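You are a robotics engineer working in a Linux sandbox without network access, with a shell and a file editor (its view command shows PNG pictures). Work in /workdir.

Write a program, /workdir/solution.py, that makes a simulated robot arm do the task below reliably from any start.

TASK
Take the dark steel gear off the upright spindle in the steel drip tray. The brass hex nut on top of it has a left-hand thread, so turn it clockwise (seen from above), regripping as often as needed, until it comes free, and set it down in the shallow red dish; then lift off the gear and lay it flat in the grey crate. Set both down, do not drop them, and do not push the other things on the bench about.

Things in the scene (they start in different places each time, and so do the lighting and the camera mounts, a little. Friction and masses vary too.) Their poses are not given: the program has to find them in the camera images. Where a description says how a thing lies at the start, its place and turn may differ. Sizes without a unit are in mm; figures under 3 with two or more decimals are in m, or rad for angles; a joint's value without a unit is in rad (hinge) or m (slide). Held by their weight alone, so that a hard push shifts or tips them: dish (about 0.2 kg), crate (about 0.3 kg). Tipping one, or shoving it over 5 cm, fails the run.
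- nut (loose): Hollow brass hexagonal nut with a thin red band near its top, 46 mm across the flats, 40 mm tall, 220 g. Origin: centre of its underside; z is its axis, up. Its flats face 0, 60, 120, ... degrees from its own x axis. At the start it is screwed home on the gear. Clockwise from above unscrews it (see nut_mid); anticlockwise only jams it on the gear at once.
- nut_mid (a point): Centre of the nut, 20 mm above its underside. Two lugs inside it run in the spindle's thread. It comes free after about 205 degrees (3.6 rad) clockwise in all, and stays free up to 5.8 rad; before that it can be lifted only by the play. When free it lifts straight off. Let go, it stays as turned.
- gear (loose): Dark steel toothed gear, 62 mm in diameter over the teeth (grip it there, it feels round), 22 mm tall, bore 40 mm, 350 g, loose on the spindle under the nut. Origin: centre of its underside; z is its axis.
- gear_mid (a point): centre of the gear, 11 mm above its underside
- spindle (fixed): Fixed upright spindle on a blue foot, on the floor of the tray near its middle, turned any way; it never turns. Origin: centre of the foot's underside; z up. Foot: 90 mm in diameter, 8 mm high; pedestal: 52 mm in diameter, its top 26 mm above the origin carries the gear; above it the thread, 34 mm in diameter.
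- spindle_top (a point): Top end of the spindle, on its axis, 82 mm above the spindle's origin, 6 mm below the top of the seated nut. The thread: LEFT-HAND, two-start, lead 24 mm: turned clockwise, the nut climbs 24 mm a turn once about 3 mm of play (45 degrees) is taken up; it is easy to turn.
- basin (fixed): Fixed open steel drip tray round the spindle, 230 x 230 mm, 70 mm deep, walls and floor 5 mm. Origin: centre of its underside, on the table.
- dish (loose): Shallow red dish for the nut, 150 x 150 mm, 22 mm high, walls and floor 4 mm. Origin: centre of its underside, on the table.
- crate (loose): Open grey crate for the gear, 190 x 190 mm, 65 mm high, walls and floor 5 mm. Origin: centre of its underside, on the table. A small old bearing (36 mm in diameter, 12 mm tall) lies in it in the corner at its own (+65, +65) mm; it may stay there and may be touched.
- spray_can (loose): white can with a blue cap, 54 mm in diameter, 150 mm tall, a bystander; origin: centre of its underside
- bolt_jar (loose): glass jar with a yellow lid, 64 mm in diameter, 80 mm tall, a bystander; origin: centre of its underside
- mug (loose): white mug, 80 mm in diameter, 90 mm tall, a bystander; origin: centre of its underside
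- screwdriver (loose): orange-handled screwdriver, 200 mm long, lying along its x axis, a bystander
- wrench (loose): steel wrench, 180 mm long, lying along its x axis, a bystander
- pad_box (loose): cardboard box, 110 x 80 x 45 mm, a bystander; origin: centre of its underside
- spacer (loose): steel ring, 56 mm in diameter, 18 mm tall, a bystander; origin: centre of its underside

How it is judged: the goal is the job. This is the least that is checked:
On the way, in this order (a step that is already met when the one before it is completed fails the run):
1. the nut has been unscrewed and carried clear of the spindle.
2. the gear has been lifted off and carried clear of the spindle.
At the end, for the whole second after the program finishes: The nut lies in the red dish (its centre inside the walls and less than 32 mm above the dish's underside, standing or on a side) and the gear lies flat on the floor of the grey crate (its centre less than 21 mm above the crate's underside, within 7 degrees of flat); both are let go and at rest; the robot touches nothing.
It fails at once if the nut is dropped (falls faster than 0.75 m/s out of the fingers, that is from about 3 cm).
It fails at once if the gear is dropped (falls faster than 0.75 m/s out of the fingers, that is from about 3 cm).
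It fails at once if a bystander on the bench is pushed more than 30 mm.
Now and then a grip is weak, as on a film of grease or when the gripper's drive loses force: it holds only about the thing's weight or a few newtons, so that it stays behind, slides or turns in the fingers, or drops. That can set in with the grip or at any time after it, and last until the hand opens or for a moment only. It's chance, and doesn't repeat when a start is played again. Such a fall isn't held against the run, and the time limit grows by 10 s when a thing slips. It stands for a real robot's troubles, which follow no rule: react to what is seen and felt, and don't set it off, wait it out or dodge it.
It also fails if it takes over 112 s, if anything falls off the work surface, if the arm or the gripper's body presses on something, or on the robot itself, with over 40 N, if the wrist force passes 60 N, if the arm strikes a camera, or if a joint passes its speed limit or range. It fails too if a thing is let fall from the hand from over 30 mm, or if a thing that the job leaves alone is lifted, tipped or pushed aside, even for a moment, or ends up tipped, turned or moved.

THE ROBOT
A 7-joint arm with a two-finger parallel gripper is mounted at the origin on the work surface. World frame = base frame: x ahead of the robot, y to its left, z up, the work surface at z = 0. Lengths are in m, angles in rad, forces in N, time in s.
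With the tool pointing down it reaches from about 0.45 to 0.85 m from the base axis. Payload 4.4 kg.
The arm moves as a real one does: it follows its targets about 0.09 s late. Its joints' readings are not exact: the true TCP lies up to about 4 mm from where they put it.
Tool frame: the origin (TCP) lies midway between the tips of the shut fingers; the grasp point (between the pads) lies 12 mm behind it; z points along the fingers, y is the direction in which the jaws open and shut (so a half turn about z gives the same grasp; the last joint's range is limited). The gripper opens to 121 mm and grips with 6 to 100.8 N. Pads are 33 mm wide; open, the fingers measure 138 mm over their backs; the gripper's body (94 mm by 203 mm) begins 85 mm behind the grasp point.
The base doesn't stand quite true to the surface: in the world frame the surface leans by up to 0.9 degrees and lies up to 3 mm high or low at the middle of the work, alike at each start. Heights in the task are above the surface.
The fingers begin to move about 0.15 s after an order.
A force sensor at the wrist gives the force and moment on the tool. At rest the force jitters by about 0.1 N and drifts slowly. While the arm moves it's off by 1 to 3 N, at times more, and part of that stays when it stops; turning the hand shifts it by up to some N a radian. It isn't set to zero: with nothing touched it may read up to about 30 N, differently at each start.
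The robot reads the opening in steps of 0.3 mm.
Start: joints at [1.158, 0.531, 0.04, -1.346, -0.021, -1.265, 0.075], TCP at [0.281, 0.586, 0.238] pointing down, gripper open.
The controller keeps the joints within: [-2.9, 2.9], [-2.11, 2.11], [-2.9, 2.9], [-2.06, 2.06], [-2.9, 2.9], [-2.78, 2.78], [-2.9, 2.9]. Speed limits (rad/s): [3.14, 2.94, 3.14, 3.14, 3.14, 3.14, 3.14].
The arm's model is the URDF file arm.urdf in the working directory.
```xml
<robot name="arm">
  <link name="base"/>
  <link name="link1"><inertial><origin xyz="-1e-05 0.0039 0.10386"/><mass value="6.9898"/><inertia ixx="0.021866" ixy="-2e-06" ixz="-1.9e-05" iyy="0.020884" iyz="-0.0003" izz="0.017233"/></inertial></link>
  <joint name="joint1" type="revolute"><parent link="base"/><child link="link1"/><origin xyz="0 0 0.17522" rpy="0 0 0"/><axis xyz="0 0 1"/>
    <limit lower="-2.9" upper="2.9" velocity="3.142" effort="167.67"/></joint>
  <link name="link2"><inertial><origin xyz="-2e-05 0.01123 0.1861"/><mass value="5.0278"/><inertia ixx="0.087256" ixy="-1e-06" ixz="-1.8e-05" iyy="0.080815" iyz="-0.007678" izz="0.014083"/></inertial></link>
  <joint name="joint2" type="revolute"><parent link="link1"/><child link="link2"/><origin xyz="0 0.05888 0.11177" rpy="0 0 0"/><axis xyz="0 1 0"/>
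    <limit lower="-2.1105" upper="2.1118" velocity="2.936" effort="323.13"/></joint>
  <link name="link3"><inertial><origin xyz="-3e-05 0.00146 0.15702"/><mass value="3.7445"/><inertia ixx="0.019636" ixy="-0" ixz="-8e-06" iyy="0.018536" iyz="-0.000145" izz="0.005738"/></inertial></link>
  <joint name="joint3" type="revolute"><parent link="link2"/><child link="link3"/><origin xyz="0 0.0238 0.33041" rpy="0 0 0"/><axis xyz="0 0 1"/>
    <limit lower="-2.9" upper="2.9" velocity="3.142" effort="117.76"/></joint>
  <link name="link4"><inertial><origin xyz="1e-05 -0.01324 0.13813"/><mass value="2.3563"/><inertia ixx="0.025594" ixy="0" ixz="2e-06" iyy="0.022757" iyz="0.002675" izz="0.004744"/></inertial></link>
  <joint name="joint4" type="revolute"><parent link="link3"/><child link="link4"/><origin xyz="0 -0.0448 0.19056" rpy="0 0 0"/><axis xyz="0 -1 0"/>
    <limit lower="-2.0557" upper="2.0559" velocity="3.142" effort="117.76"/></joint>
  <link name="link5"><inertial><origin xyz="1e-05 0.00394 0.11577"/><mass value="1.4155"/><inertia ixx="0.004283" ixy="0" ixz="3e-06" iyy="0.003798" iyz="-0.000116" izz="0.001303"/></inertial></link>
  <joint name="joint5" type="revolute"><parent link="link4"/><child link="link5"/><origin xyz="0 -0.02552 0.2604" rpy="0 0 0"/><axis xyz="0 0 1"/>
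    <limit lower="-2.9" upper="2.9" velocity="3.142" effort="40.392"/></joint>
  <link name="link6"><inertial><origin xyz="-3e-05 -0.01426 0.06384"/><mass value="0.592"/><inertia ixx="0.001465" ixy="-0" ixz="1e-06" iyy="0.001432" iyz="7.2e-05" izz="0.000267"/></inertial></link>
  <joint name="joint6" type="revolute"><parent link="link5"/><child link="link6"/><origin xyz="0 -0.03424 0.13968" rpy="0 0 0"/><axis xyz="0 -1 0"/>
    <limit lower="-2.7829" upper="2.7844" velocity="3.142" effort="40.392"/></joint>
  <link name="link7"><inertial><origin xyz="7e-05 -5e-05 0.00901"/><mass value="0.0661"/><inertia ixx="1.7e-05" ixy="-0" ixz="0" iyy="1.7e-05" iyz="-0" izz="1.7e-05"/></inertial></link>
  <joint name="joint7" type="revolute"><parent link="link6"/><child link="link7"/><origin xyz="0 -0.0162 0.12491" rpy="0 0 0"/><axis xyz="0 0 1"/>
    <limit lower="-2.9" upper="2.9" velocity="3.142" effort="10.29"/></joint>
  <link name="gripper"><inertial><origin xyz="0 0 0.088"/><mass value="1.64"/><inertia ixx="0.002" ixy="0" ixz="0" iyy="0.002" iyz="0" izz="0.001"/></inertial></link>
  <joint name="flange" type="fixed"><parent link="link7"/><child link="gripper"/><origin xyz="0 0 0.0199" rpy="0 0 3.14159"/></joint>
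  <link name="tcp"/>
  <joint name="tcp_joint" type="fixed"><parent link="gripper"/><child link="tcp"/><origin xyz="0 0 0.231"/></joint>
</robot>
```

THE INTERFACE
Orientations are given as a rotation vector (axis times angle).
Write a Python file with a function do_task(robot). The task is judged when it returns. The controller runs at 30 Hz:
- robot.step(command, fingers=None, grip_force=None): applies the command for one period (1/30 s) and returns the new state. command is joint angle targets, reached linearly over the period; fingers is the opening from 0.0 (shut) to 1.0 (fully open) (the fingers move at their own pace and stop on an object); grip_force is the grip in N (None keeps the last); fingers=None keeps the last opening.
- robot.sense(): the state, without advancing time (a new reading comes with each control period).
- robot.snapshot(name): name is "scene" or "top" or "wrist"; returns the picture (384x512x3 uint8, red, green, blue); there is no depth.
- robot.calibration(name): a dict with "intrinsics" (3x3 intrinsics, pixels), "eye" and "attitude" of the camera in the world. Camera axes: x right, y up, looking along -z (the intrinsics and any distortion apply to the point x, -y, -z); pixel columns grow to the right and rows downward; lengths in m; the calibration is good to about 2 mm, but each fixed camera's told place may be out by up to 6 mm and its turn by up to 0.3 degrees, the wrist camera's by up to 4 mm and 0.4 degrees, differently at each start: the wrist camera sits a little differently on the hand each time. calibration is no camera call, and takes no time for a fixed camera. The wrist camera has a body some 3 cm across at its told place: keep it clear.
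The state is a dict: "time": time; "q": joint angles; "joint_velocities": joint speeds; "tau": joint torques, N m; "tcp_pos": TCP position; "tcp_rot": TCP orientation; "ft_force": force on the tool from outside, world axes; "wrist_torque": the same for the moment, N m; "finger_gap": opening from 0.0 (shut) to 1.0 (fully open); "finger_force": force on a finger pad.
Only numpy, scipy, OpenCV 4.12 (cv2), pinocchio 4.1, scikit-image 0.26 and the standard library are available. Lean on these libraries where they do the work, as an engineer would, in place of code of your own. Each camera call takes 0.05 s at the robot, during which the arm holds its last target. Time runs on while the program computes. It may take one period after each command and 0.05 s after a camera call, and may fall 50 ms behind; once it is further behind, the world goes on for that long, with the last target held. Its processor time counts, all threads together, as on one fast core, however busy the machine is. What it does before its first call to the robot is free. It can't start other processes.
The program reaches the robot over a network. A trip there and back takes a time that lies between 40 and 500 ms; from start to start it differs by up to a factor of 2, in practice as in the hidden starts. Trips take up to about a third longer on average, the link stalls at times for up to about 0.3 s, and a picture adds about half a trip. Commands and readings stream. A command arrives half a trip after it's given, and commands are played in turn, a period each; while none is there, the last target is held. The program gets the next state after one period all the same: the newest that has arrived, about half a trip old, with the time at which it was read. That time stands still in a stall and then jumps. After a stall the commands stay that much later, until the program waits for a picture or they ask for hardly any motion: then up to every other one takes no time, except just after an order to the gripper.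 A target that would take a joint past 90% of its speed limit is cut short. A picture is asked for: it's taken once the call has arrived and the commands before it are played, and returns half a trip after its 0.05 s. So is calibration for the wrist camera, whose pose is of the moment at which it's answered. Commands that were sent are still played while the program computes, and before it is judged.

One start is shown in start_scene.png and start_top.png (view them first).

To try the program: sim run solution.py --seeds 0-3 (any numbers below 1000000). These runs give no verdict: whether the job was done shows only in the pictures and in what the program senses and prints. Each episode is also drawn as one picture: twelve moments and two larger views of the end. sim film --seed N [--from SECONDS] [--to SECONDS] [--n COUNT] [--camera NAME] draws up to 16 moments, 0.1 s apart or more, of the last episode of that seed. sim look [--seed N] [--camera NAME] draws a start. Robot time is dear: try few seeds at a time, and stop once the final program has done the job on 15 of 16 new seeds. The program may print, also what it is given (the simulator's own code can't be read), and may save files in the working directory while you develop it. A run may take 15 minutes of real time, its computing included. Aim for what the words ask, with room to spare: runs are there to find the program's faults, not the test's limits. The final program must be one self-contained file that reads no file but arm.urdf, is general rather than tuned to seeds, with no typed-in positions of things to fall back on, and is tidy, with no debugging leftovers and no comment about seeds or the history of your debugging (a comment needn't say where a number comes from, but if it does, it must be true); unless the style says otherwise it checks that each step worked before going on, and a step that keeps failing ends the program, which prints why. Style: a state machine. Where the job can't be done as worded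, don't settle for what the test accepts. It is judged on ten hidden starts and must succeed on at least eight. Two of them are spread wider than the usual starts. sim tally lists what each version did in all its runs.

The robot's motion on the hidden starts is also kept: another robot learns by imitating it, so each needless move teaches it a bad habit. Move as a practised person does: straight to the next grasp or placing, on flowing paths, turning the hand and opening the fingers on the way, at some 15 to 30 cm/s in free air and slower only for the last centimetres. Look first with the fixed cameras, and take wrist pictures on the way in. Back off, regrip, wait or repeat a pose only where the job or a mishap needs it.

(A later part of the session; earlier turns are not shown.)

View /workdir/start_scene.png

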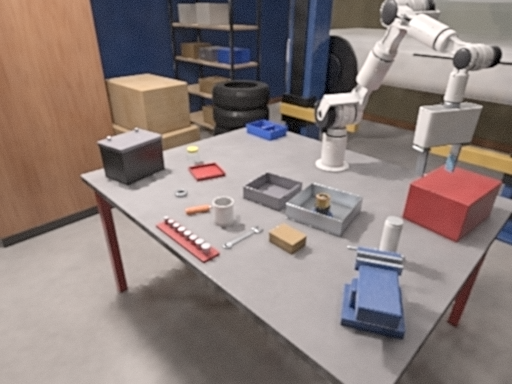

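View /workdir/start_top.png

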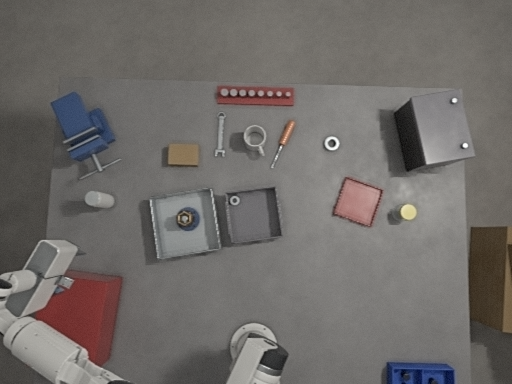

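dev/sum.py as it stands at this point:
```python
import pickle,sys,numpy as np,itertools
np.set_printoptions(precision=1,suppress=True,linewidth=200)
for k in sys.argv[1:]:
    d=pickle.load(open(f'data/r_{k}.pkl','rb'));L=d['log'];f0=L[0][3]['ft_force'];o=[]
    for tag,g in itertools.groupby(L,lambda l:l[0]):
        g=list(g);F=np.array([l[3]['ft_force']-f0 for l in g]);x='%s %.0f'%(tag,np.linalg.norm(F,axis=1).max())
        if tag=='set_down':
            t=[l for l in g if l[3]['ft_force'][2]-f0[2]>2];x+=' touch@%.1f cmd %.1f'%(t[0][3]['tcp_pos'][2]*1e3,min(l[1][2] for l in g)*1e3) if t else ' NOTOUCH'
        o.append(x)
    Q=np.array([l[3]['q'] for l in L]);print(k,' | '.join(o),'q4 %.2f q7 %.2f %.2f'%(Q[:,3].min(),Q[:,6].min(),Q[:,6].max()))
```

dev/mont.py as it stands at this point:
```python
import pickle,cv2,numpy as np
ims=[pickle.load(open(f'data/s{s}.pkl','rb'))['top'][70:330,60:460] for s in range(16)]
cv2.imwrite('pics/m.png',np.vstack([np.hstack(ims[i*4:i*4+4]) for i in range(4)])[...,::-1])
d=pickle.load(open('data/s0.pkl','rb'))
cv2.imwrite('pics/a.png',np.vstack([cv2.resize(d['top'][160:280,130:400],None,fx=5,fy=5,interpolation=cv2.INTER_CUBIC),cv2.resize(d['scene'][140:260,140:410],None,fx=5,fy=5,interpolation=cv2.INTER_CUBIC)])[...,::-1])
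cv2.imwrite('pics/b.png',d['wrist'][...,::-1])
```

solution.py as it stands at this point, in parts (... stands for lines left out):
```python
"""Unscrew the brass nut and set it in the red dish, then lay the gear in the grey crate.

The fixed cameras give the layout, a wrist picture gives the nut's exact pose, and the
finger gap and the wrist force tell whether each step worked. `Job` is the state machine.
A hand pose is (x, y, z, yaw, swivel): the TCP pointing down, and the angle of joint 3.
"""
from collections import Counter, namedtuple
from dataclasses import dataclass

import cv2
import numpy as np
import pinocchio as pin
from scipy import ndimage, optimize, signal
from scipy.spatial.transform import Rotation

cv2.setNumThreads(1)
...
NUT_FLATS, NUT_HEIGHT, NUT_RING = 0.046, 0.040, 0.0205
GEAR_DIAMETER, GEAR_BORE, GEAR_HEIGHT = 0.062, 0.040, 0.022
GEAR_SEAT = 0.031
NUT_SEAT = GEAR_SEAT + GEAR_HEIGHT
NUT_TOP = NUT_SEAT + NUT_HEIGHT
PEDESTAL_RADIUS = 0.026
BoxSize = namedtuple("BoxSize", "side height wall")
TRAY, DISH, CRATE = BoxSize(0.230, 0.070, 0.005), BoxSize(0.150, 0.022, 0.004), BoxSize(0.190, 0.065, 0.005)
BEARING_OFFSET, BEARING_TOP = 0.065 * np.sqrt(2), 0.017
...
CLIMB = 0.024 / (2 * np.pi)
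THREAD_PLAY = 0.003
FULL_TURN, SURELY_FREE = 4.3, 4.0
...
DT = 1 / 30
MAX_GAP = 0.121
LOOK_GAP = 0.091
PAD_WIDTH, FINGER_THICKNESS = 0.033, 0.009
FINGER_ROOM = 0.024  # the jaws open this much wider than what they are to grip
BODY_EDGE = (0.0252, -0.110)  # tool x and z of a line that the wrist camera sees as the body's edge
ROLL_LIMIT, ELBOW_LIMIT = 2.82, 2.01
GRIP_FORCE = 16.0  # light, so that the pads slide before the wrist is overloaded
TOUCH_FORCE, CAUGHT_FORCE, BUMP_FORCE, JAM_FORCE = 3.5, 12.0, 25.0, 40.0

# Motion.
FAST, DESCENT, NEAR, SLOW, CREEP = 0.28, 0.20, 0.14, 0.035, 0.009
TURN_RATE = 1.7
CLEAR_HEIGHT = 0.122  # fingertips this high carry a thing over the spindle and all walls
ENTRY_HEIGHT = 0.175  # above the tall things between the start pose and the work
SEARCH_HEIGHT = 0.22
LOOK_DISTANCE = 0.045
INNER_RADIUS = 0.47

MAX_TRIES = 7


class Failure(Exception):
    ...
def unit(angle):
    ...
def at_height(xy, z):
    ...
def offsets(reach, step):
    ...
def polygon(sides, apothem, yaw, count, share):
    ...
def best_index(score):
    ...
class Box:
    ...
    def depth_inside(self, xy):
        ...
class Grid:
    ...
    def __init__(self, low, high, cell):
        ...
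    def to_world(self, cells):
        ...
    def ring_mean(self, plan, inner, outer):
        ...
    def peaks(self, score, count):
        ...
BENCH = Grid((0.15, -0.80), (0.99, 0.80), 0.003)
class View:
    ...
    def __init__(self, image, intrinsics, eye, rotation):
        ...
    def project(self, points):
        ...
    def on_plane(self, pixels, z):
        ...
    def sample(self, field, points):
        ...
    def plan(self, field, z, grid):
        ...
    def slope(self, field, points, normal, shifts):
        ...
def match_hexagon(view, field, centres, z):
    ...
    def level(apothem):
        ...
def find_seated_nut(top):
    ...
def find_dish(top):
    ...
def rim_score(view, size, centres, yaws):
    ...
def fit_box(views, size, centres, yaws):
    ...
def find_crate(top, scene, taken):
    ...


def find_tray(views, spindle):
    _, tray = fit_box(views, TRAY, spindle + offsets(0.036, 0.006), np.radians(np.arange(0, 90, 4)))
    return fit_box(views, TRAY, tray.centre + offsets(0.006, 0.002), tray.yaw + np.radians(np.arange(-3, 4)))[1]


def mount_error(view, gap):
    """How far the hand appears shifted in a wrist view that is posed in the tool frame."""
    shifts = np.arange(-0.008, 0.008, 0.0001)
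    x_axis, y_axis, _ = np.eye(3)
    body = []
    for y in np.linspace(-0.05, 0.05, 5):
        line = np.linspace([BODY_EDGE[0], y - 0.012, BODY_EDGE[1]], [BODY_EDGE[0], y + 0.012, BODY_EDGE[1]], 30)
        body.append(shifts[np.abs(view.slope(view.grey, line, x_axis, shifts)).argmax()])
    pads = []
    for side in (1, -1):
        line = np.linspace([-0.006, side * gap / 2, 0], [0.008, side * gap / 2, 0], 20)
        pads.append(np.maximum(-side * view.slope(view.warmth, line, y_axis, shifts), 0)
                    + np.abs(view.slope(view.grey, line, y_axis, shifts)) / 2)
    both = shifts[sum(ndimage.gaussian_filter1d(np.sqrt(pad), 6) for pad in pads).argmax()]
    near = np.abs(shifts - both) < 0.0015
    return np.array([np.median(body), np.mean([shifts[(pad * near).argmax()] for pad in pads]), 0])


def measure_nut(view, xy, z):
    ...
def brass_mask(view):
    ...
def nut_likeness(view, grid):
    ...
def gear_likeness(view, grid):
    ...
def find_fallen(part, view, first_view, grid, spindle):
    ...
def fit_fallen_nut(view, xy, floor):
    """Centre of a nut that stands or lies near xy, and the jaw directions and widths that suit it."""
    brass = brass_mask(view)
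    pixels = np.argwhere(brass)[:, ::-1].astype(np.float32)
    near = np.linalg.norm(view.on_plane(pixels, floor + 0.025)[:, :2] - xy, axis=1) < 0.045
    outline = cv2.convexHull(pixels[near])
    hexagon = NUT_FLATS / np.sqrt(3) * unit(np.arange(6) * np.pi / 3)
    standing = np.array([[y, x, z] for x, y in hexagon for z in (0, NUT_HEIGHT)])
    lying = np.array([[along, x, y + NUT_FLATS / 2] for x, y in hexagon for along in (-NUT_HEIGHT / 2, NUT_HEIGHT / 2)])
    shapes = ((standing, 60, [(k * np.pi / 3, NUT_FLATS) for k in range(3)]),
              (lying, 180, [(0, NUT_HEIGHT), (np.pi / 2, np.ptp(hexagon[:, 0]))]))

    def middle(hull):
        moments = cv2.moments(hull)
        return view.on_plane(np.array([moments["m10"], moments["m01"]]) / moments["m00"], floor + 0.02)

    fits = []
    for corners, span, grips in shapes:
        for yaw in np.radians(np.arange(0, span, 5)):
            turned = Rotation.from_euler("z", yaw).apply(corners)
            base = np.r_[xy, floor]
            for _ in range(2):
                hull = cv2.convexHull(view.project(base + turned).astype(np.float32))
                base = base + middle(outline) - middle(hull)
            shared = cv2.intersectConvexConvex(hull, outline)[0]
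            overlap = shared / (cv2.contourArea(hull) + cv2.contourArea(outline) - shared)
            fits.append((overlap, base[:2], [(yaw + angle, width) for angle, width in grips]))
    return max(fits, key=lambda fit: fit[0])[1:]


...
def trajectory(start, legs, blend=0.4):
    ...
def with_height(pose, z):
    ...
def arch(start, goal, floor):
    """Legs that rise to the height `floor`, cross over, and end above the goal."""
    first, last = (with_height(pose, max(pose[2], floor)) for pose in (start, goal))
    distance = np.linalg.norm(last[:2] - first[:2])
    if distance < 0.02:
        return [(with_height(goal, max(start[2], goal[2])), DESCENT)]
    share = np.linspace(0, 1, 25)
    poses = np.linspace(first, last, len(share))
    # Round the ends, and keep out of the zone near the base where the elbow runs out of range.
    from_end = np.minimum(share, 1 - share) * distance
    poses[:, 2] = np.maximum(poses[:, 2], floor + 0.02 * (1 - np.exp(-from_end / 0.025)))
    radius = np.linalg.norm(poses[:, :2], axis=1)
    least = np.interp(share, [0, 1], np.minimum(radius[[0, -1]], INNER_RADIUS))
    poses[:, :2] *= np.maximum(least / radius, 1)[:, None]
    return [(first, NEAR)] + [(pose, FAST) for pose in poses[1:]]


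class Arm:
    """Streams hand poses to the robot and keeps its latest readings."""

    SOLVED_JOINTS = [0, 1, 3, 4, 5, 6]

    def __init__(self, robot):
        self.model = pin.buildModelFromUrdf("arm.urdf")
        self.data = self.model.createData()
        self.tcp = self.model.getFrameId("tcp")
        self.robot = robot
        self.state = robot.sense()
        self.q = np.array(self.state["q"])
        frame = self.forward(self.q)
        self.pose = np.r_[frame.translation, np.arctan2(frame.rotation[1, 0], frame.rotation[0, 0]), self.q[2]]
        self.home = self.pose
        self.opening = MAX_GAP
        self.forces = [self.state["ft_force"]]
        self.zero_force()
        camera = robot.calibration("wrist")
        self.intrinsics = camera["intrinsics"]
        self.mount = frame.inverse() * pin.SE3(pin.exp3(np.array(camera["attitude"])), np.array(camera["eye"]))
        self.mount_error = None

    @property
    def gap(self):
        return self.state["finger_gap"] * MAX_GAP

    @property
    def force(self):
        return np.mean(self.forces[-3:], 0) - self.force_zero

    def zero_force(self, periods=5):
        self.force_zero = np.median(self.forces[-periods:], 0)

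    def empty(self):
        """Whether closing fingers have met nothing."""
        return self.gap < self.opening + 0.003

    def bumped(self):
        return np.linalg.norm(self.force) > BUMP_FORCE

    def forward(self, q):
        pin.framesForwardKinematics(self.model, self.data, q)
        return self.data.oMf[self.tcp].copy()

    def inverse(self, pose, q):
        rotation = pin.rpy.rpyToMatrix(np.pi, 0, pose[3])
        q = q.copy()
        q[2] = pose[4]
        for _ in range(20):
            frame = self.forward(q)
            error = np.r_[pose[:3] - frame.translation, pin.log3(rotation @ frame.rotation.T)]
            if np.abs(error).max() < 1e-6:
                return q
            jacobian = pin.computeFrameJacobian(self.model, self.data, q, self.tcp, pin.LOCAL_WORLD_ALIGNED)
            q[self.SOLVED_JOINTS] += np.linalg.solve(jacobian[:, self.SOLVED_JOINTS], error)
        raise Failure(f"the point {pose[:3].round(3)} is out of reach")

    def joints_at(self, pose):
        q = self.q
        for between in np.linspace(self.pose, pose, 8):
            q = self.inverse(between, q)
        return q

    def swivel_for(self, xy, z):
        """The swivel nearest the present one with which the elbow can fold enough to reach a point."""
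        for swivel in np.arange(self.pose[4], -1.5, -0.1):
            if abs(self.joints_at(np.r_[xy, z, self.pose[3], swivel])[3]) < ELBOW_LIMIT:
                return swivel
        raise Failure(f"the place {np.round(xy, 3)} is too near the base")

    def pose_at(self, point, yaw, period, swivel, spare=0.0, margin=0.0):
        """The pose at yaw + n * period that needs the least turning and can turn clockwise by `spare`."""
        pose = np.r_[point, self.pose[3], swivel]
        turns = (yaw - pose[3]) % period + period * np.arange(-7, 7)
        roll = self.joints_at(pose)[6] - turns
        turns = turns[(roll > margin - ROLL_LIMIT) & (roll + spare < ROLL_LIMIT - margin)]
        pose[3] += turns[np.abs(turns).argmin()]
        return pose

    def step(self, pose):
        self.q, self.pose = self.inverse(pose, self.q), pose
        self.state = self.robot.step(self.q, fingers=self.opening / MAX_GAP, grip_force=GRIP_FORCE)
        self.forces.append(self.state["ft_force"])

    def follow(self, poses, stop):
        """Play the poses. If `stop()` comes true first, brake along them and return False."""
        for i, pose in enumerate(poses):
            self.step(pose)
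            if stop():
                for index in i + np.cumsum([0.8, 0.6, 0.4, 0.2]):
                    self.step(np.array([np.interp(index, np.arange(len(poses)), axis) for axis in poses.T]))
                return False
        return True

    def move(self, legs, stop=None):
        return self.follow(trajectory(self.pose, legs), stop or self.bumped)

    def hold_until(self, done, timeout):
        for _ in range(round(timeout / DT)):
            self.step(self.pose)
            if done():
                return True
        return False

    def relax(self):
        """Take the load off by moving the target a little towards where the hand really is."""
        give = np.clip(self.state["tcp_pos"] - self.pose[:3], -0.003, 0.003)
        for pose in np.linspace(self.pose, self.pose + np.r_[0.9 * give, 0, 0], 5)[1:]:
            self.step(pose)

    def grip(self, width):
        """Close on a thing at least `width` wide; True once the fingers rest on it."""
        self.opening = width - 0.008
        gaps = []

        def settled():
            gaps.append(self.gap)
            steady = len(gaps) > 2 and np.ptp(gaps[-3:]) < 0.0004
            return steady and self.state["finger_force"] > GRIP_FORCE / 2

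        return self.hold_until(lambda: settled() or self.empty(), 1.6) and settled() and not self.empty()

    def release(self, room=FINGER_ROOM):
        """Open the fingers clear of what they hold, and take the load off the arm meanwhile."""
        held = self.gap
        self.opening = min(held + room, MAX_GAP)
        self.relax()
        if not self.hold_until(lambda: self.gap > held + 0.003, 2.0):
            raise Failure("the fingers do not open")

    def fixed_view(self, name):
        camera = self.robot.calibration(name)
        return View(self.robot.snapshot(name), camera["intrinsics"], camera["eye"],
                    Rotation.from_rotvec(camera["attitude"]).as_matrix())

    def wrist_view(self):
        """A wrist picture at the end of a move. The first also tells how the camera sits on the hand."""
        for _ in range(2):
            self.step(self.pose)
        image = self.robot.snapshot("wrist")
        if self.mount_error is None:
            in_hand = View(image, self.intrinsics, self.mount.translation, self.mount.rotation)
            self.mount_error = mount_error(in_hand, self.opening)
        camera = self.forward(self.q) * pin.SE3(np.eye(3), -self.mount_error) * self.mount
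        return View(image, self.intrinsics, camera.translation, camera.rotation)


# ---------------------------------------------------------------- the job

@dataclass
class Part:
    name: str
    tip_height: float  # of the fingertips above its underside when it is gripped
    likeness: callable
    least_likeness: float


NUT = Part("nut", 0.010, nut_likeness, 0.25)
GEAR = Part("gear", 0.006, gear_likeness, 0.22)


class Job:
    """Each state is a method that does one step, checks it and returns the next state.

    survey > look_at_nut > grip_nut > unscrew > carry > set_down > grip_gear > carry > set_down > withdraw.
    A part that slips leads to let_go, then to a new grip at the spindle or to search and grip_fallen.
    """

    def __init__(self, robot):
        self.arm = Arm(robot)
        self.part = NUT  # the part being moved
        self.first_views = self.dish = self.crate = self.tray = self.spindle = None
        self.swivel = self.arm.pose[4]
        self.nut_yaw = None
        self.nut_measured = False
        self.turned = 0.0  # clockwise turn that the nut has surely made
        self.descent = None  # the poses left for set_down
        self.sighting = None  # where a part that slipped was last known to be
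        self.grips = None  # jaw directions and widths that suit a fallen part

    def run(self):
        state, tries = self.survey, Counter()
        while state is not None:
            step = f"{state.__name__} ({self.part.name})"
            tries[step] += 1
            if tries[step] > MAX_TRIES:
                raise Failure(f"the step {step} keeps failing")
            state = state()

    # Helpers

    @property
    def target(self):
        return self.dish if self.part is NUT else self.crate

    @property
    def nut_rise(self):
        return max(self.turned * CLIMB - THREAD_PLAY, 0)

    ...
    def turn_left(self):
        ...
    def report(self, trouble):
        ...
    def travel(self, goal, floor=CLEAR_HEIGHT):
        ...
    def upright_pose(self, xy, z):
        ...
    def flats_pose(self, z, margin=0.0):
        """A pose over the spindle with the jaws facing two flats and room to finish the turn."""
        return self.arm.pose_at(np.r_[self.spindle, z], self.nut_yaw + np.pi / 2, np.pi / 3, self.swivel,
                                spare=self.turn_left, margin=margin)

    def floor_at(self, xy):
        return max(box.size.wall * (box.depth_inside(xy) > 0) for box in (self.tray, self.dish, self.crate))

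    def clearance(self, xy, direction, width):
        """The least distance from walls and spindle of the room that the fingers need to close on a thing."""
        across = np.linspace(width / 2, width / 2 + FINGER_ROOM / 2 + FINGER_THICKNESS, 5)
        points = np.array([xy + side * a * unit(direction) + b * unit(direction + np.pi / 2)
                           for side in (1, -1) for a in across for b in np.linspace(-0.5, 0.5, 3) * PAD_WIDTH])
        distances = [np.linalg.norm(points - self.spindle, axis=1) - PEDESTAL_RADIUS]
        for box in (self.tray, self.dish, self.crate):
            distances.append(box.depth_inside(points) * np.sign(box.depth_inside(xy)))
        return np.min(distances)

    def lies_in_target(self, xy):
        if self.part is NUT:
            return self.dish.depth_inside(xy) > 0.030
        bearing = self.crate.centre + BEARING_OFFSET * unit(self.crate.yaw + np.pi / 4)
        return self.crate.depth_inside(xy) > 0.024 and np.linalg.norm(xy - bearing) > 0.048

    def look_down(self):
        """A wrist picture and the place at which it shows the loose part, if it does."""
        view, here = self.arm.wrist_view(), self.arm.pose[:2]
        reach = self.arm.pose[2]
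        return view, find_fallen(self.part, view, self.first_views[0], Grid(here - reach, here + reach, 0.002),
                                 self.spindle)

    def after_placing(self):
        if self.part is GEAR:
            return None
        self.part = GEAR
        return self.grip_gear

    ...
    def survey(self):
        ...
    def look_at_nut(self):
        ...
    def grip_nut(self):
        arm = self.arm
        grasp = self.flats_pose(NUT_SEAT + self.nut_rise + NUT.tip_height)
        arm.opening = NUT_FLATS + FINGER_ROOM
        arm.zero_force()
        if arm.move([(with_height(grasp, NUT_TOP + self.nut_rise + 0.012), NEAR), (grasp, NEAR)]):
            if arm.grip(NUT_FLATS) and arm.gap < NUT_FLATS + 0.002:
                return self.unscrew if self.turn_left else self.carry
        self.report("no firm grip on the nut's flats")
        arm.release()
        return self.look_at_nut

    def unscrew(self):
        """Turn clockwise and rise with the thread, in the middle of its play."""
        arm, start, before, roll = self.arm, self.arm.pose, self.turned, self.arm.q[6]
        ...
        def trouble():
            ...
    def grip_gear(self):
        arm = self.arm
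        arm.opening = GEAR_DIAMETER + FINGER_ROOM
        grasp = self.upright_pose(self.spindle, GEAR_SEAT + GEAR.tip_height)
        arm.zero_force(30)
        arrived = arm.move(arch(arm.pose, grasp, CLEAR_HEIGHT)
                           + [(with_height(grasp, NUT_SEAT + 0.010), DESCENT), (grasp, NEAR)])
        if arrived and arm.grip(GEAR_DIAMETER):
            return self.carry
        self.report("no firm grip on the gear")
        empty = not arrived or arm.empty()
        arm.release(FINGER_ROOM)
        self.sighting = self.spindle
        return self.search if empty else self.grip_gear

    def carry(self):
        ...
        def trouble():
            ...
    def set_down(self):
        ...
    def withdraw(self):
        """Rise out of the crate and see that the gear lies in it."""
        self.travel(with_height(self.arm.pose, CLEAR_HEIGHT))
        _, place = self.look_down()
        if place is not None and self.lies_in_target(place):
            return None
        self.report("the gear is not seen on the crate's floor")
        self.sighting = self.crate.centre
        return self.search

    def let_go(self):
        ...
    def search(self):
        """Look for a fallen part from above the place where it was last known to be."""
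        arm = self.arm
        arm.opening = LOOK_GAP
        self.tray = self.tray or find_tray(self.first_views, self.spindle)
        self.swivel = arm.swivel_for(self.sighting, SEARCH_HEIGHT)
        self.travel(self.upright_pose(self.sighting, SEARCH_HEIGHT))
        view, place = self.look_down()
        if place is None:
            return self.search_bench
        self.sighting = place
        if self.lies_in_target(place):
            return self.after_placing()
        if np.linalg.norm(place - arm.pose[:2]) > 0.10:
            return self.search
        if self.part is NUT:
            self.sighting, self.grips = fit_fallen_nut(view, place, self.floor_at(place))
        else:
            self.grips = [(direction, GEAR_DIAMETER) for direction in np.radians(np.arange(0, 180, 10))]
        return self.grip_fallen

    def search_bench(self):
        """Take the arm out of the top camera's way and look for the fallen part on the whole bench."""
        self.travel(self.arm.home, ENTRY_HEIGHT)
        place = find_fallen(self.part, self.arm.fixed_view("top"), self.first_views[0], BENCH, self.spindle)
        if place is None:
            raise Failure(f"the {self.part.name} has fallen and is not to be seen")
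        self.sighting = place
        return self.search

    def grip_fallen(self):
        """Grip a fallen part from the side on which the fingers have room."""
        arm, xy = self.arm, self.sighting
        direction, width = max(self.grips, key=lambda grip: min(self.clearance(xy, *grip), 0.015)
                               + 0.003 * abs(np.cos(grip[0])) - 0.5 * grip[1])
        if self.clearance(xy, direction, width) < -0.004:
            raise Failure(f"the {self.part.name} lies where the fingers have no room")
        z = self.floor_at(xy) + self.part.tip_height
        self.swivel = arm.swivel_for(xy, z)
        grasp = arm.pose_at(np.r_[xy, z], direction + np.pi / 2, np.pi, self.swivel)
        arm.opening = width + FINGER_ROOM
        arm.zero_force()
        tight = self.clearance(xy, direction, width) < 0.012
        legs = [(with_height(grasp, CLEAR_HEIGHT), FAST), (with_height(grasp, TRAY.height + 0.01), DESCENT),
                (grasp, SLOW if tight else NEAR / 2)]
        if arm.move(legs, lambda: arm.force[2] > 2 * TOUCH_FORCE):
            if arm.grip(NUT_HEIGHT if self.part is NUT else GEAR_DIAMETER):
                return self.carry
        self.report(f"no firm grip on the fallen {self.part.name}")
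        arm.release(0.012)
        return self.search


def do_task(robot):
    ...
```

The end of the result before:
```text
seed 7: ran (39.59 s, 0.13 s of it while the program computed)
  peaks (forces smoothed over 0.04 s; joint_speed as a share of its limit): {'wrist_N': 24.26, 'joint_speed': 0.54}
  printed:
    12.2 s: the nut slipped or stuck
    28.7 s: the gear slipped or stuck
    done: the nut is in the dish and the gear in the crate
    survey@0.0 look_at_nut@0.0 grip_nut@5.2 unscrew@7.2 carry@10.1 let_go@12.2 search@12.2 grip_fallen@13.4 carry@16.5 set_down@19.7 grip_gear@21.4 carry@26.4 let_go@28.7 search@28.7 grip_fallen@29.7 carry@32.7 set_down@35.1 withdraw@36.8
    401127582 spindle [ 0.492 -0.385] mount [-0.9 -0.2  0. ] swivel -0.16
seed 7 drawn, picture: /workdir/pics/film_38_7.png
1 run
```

```bash
cd /workdir; cat > dev/pics.py <<'E'
import sys,pickle; sys.path.insert(0,'.')
from solution import *
ims=[]
for k in sys.argv[1:]:
    d=pickle.load(open(f'data/r_{k}.pkl','rb'))
    for tag,a in d['pics'][4:]:
        im=a[0].copy();cv2.putText(im,f'{k} {tag}',(5,375),0,.6,(255,0,0),1);ims.append(im)
while len(ims)%4: ims.append(ims[0]*0)
cv2.imwrite('pics/a.png',np.vstack([np.hstack(ims[i:i+4]) for i in range(0,len(ims),4)])[...,::-1])
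E
cat solution.py dev/inj1.py dev/wrap.py > e1.py && sim run e1.py --seeds 0-3 | tee dev/out.txt; K=$(grep -oE "^ +[0-9]{9}" dev/out.txt); python3 dev/sum.py $K; python3 dev/pics.py 401127582 $K
```

View /workdir/pics/a.png

```text
seed 0: ran (16.19 s, 0.15 s of it while the program computed)
  peaks (forces smoothed over 0.04 s; joint_speed as a share of its limit): {'wrist_N': 3.67, 'joint_speed': 0.55}
  printed:
    11.9 s: the nut slipped or stuck
    stopped: the nut lies where the fingers have no room
    survey@0.0 look_at_nut@0.0 grip_nut@4.6 unscrew@6.9 carry@9.8 let_go@11.9 search@11.9 search@13.0 grip_fallen@14.3
    421874384 spindle [ 0.414 -0.155] mount [-3.2  1.1  0. ] swivel -0.46
seed 1: ran (30.77 s, 0.15 s of it while the program computed)
  peaks (forces smoothed over 0.04 s; joint_speed as a share of its limit): {'wrist_N': 18.98, 'joint_speed': 0.68}
  printed:
    10.3 s: the nut slipped or stuck
    27.2 s: the gear slipped or stuck
    stopped: the gear lies where the fingers have no room
    survey@0.0 look_at_nut@0.0 grip_nut@3.1 unscrew@5.4 carry@8.3 let_go@10.3 search@10.3 grip_fallen@11.6 carry@15.0 set_down@18.1 grip_gear@19.9 carry@24.8 let_go@27.2 search@27.2 grip_fallen@28.7
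    404212732 spindle [0.429 0.322] mount [-2.2 -2.5  0. ] swivel -0.76
seed 2: ran (29.04 s, 0.14 s of it while the program computed)
  peaks (forces smoothed over 0.04 s; joint_speed as a share of its limit): {'wrist_N': 22.38, 'joint_speed': 0.54}
  printed:
    11.2 s: the nut slipped or stuck
    17.8 s: the gear slipped or stuck
    done: the nut is in the dish and the gear in the crate
    survey@0.0 look_at_nut@0.0 grip_nut@4.3 unscrew@6.3 carry@9.2 let_go@11.2 search@11.2 grip_gear@12.6 carry@15.5 let_go@17.8 search@17.8 grip_fallen@19.0 carry@22.2 set_down@24.4 withdraw@26.2
    415602555 spindle [ 0.62  -0.105] mount [-3.1  1.5  0. ] swivel 0.04
seed 3: ran (29.16 s, 0.16 s of it while the program computed)
  peaks (forces smoothed over 0.04 s; joint_speed as a share of its limit): {'wrist_N': 18.83, 'joint_speed': 0.54}
  printed:
    9.8 s: the nut slipped or stuck
    26.1 s: the gear slipped or stuck
    done: the nut is in the dish and the gear in the crate
    survey@0.0 look_at_nut@0.0 grip_nut@3.0 unscrew@5.0 carry@7.9 let_go@9.8 search@9.8 grip_fallen@10.9 carry@14.9 set_down@17.3 grip_gear@19.2 carry@23.8 let_go@26.1 search@26.1
    428625047 spindle [0.442 0.243] mount [-0.8 -0.   0. ] swivel -0.16
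seed 0 drawn, picture: /workdir/pics/film_42_0.png
seed 1 drawn, picture: /workdir/pics/film_42_1.png
seed 2 drawn, picture: /workdir/pics/film_42_2.png
seed 3 drawn, picture: /workdir/pics/film_42_3.png
4 run
421874384 look_at_nut 4 | grip_nut 2 | unscrew 7 | carry 6 | search 4 q4 -2.00 q7 -2.13 2.32
404212732 look_at_nut 4 | grip_nut 3 | unscrew 5 | carry 5 | search 3 | grip_fallen 4 | carry 6 | set_down 20 touch@16.2 cmd 11.4 | grip_gear 7 | carry 8 | search 3 q4 -2.00 q7 -2.32 1.98
415602555 look_at_nut 3 | grip_nut 3 | unscrew 4 | carry 4 | search 3 | grip_gear 3 | carry 6 | search 4 | grip_fallen 4 | carry 6 | set_down 23 touch@10.2 cmd 6.5 | withdraw 4 q4 -1.98 q7 -2.09 2.23
428625047 look_at_nut 4 | grip_nut 2 | unscrew 5 | carry 5 | search 4 | grip_fallen 3 | carry 5 | set_down 19 touch@14.1 cmd 10.0 | grip_gear 4 | carry 6 | search 3 q4 -2.00 q7 -1.99 2.31
```

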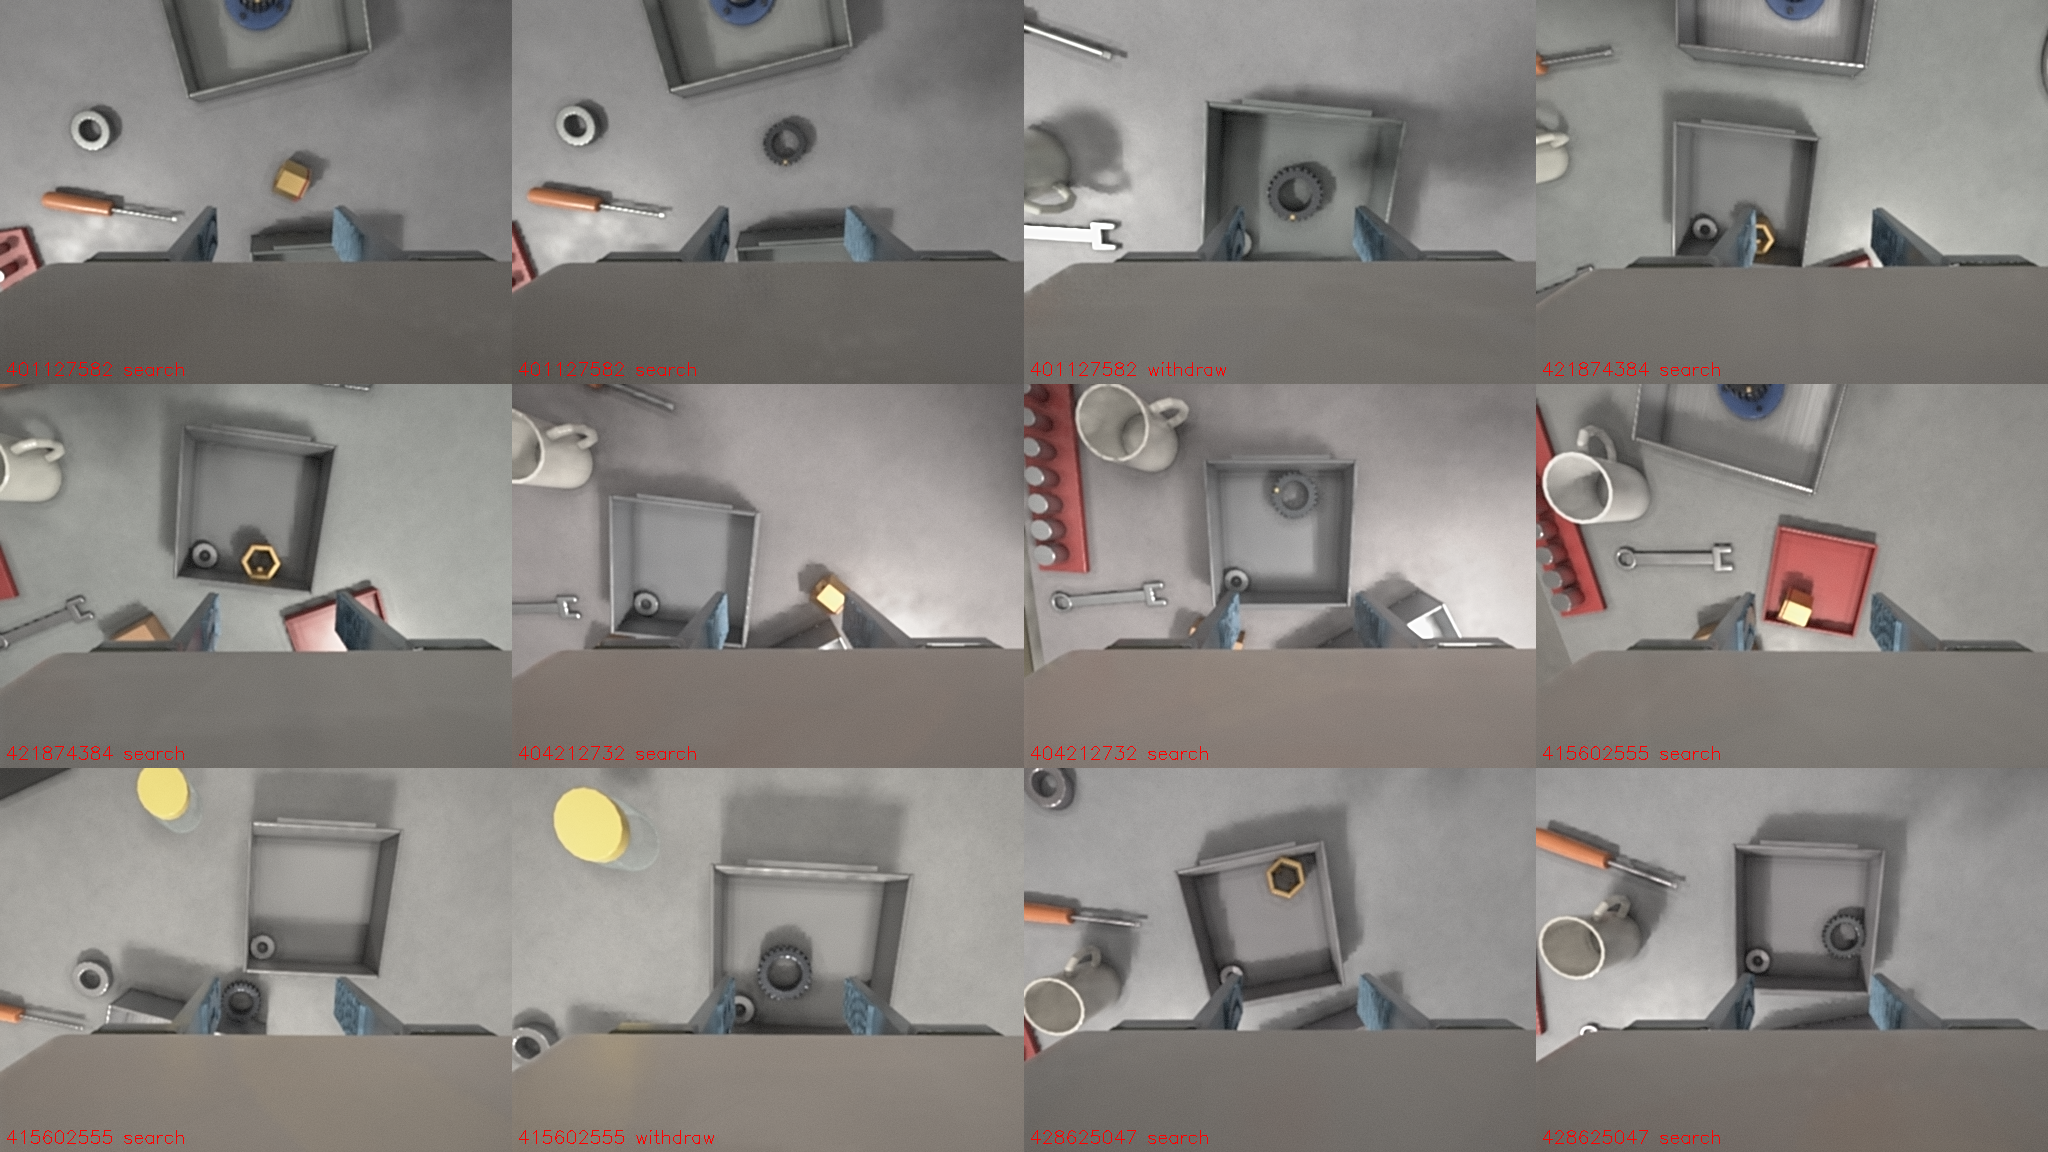

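```bash
cd /workdir; cat > dev/ed.py <<'E'
s=open('solution.py').read()
def rep(a,b):
    global s
    assert s.count(a)==1,(s.count(a),a)
    s=s.replace(a,b)
def between(a,b,new):
    global s
    i=s.index(a);j=s.index(b,i)
    s=s[:i]+new+s[j:]
def save(): open('solution.py','w').write(s)
E
python3 - <<'E'
exec(open('dev/ed.py').read())
rep('and the jaw directions and widths that suit it."""','and its outline on the floor about that centre."""')
between("    shapes = ((standing","    def middle","\n")
rep("for corners, span, grips in shapes:","for corners, span in ((standing, 60), (lying, 180)):")
rep("[(yaw + angle, width) for angle, width in grips]","turned[:, :2]")
rep("def mount_error(view, gap):",'''def refit_box(view, box):
    """The container as a wrist picture shows it, for a falling part may have moved it."""
    _, rough = fit_box([view], box.size, box.centre + offsets(0.028, 0.004), box.yaw + np.radians(np.arange(-12, 13, 3)))
    score, fine = fit_box([view], box.size, rough.centre + offsets(0.003, 0.001), rough.yaw + np.radians(np.arange(-2, 3)))
    return fine if score > 0.2 else box


def mount_error(view, gap):''')
between("    def clearance(self","    def lies_in_target",'''    def clearance(self, xy, direction, opening):
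        """How far from the walls and the spindle the fingers stay while they close from an opening."""
        across = np.linspace(-1, 1, 9) * (opening / 2 + FINGER_THICKNESS)
        points = np.concatenate([xy + np.outer(across, unit(direction)) + side * unit(direction + np.pi / 2)
                                 for side in (-PAD_WIDTH / 2, 0, PAD_WIDTH / 2)])
        distances = [np.linalg.norm(points - self.spindle, axis=1) - PEDESTAL_RADIUS]
        for box in self.boxes:
            distances.append(box.depth_inside(points) * np.sign(box.depth_inside(xy)) - box.size.wall / 2)
        return np.min(distances)

    def best_grip(self):
        """Place, jaw direction, opening and clearance of the grip that suits the fallen part best."""
        grips = []
        for direction in np.radians(np.arange(0, 180, 5)):
            width = np.ptp(self.outline @ unit(direction))
            for room, shift in product((FINGER_ROOM, FINGER_ROOM / 2), (0, -0.006, 0.006)):
                xy = self.sighting + shift * unit(direction + np.pi / 2)
                clearance = self.clearance(xy, direction, width + room)
                merit = (min(clearance, 0.012) + 0.3 * (room - width - abs(shift))
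                         + 0.002 * abs(np.cos(direction)))
                grips.append((merit, xy, direction, width + room, clearance))
        return max(grips, key=lambda grip: grip[0])[1:]

''')
rep("for box in (self.tray, self.dish, self.crate))","for box in self.boxes)")
rep("    @property\n    def nut_rise","    @property\n    def boxes(self):\n        return self.tray, self.dish, self.crate\n\n    @property\n    def nut_rise")
rep("from dataclasses import dataclass\n","from dataclasses import dataclass\nfrom itertools import product\n")
rep("self.grips = None  # jaw directions and widths that suit a fallen part","self.outline = None  # of a fallen part, about its centre")
between("    def look_down(self):","    def after_placing",'''    def look_down(self, xy, reach):
        """A wrist picture, and the place near xy at which it shows the loose part, if it does."""
        view = self.arm.wrist_view()
        return view, find_fallen(self.part, view, self.first_views[0], Grid(xy - reach, xy + reach, 0.002), self.spindle)

''')
rep("_, place = self.look_down()","_, place = self.look_down(self.crate.centre, CRATE.side / 2)")
between("        self.swivel = arm.swivel_for(self.sighting, SEARCH_HEIGHT)","    def search_bench",'''        pose = self.upright_pose(self.sighting, SEARCH_HEIGHT)
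        pose[:2] -= VIEW_AHEAD * unit(pose[3])
        pose[:2] *= max(1, NEAREST_SEARCH / np.linalg.norm(pose[:2]))
        pose[4] = self.swivel = arm.swivel_for(pose[:2], SEARCH_HEIGHT)
        self.travel(pose)
        view, place = self.look_down(self.sighting, 0.24)
        if place is None:
            return self.search_bench
        off_centre, self.sighting = np.linalg.norm(place - self.sighting), place
        if off_centre > 0.08:
            return self.search
        self.tray, self.dish, self.crate = (refit_box(view, box) if box.depth_inside(place) > -0.08 else box
                                            for box in self.boxes)
        if self.part is NUT:
            self.sighting, self.outline = fit_fallen_nut(view, place, self.floor_at(place))
        else:
            self.outline = GEAR_DIAMETER / 2 * unit(np.radians(np.arange(0, 360, 5)))
        return self.after_placing() if self.lies_in_target(self.sighting) else self.grip_fallen

''')
between("        arm, xy = self.arm, self.sighting\n","        if arm.move(legs, lambda: arm.force[2] > 2",'''        arm = self.arm
        xy, direction, opening, clearance = self.best_grip()
        if clearance < -0.002:
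            if self.part is NUT and self.dish.depth_inside(self.sighting) > NUT_HEIGHT / 2:
                return self.after_placing()  # wedged in a corner of the dish, but on its floor
            raise Failure(f"the {self.part.name} lies where the fingers have no room")
        z = self.floor_at(self.sighting) + self.part.tip_height
        self.swivel = arm.swivel_for(xy, z)
        grasp = arm.pose_at(np.r_[xy, z], direction + np.pi / 2, np.pi, self.swivel)
        arm.opening = opening
        arm.zero_force()
        legs = [(with_height(grasp, CLEAR_HEIGHT), FAST), (with_height(grasp, TRAY.height + 0.012), DESCENT),
                (grasp, NEAR / 2 if clearance > 0.010 else SLOW / 2)]
''')
rep("SEARCH_HEIGHT = 0.22\n","SEARCH_HEIGHT, NEAREST_SEARCH = 0.22, 0.36\nVIEW_AHEAD = 0.040  # along tool x, to the middle of what the wrist camera sees from the search height\n")
save()
E
cat > dev/t7.py <<'E'
import sys,pickle,time; sys.path.insert(0,'.')
from solution import *
ims=[]
for k in sys.argv[1:]:
    d=pickle.load(open(f'data/r_{k}.pkl','rb'));fv=[View(*d['pics'][i][1]) for i in(0,1)]
    t=time.process_time();tray=find_tray(fv,d['spindle']);print('tray',time.process_time()-t)
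    n=find_seated_nut(fv[0]);di=find_dish(fv[0]);boxes=[tray,di,find_crate(*fv,[n[0],di.centre])]
    for tag,a in d['pics'][4:]:
        im=a[0].copy();v=View(*a);c=v.on_plane(np.array([275.,160]),.02)[:2];g=Grid(c-.24,c+.24,.002) if v.eye[2]<1 else BENCH
        dr=lambda P,col:cv2.polylines(im,[(v.project(P)*16).round().astype(np.int32)],True,col,1,cv2.LINE_AA,4)
        sq=lambda b:at_height(b.centre+(b.size.side-b.size.wall)/2**.5*unit(b.yaw+np.pi/4+np.arange(4)*np.pi/2),b.size.height)
        for part in(NUT,GEAR):
            t=time.process_time();p=find_fallen(part,v,fv[0],g,d['spindle'])
            print(k,tag,part.name,p is not None,g.peaks(part.likeness(v,g),4)[1].round(2),round(time.process_time()-t,2))
            if p is None: continue
            if part is NUT:
                p,o=fit_fallen_nut(v,p,.003);dr(at_height(p+cv2.convexHull(o.astype(np.float32))[:,0],.04),(0,255,0))
            else: dr(at_height(p+.031*unit(np.arange(0,6.3,.2)),.026),(0,255,0))
            for b in boxes:
                if b.depth_inside(p)>-.08: dr(sq(b),(255,0,0));dr(sq(refit_box(v,b)),(0,255,255))
        ims.append(im[:280])
while len(ims)%4: ims.append(ims[0]*0)
cv2.imwrite('pics/a.png',np.vstack([np.hstack(ims[i:i+4]) for i in range(0,len(ims),4)])[...,::-1])
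E
python3 dev/t7.py 401127582 421874384 404212732 415602555 428625047 414232118 441379944 436195376 405243549
```

View /workdir/pics/a.png

```text
tray 0.08200863000000003
401127582 search nut True [0.9  0.14 0.14 0.14] 0.02
401127582 search gear True [0.45 0.35 0.34 0.27] 0.02
401127582 search nut False [0. 0. 0. 0.] 0.02
401127582 search gear True [0.67 0.54 0.32 0.31] 0.01
401127582 withdraw nut False [0. 0. 0. 0.] 0.01
401127582 withdraw gear True [0.62 0.52 0.43 0.27] 0.01
tray 0.08808881000000013
421874384 search nut True [0.51 0.   0.   0.  ] 0.02
421874384 search gear True [0.5  0.27 0.26 0.26] 0.01
421874384 search nut True [0.85 0.6  0.   0.  ] 0.02
421874384 search gear True [0.58 0.4  0.31 0.25] 0.02
tray 0.08915761999999994
404212732 search nut True [0.77 0.   0.   0.  ] 0.02
404212732 search gear True [0.33 0.3  0.3  0.28] 0.02
404212732 search nut False [0.07 0.07 0.07 0.07] 0.01
404212732 search gear True [0.53 0.27 0.24 0.24] 0.01
tray 0.08462227000000011
415602555 search nut True [0.72 0.17 0.17 0.17] 0.02
415602555 search gear True [0.34 0.31 0.29 0.28] 0.01
415602555 search nut False [0.82 0.   0.   0.  ] 0.02
415602555 search gear True [0.55 0.46 0.29 0.28] 0.01
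415602555 withdraw nut False [1. 1. 1. 1.] 0.03
415602555 withdraw gear True [0.6  0.25 0.24 0.23] 0.01
tray 0.08540201999999963
428625047 search nut True [0.7 0.  0.  0. ] 0.02
428625047 search gear True [0.42 0.25 0.24 0.22] 0.01
428625047 search nut False [0. 0. 0. 0.] 0.02
428625047 search gear True [0.57 0.32 0.25 0.23] 0.01
tray 0.08916432000000007
414232118 withdraw nut False [0.54 0.52 0.   0.  ] 0.02
414232118 withdraw gear True [0.58 0.56 0.54 0.27] 0.01
tray 0.07885902999999983
441379944 withdraw nut False [0.55 0.51 0.02 0.02] 0.02
441379944 withdraw gear True [0.59 0.54 0.29 0.29] 0.01
tray 0.08539224000000001
436195376 withdraw nut False [0.65 0.56 0.   0.  ] 0.02
436195376 withdraw gear True [0.61 0.48 0.28 0.27] 0.01
tray 0.08807195999999973
405243549 withdraw nut True [0.77 0.55 0.51 0.  ] 0.02
/workdir/solution.py:345: RuntimeWarning: invalid value encountered in divide
  return view.on_plane(np.array([moments["m10"], moments["m01"]]) / moments["m00"], floor + 0.02)
Traceback (most recent call last):
  File "/workdir/dev/t7.py", line 17, in <module>
    p,o=fit_fallen_nut(v,p,.003);dr(at_height(p+cv2.convexHull(o.astype(np.float32))[:,0],.04),(0,255,0))
        ~~~~~~~~~~~~~~^^^^^^^^^^
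  File "/workdir/solution.py", line 355, in fit_fallen_nut
    shared = cv2.intersectConvexConvex(hull, outline)[0]
             ~~~~~~~~~~~~~~~~~~~~~~~~~^^^^^^^^^^^^^^^
cv2.error: OpenCV(4.12.0) /io/opencv/modules/imgproc/src/geometry.cpp:503: error: (-215:Assertion failed) p2.depth() == CV_32S || p2.depth() == CV_32F in function 'intersectConvexConvex'
```

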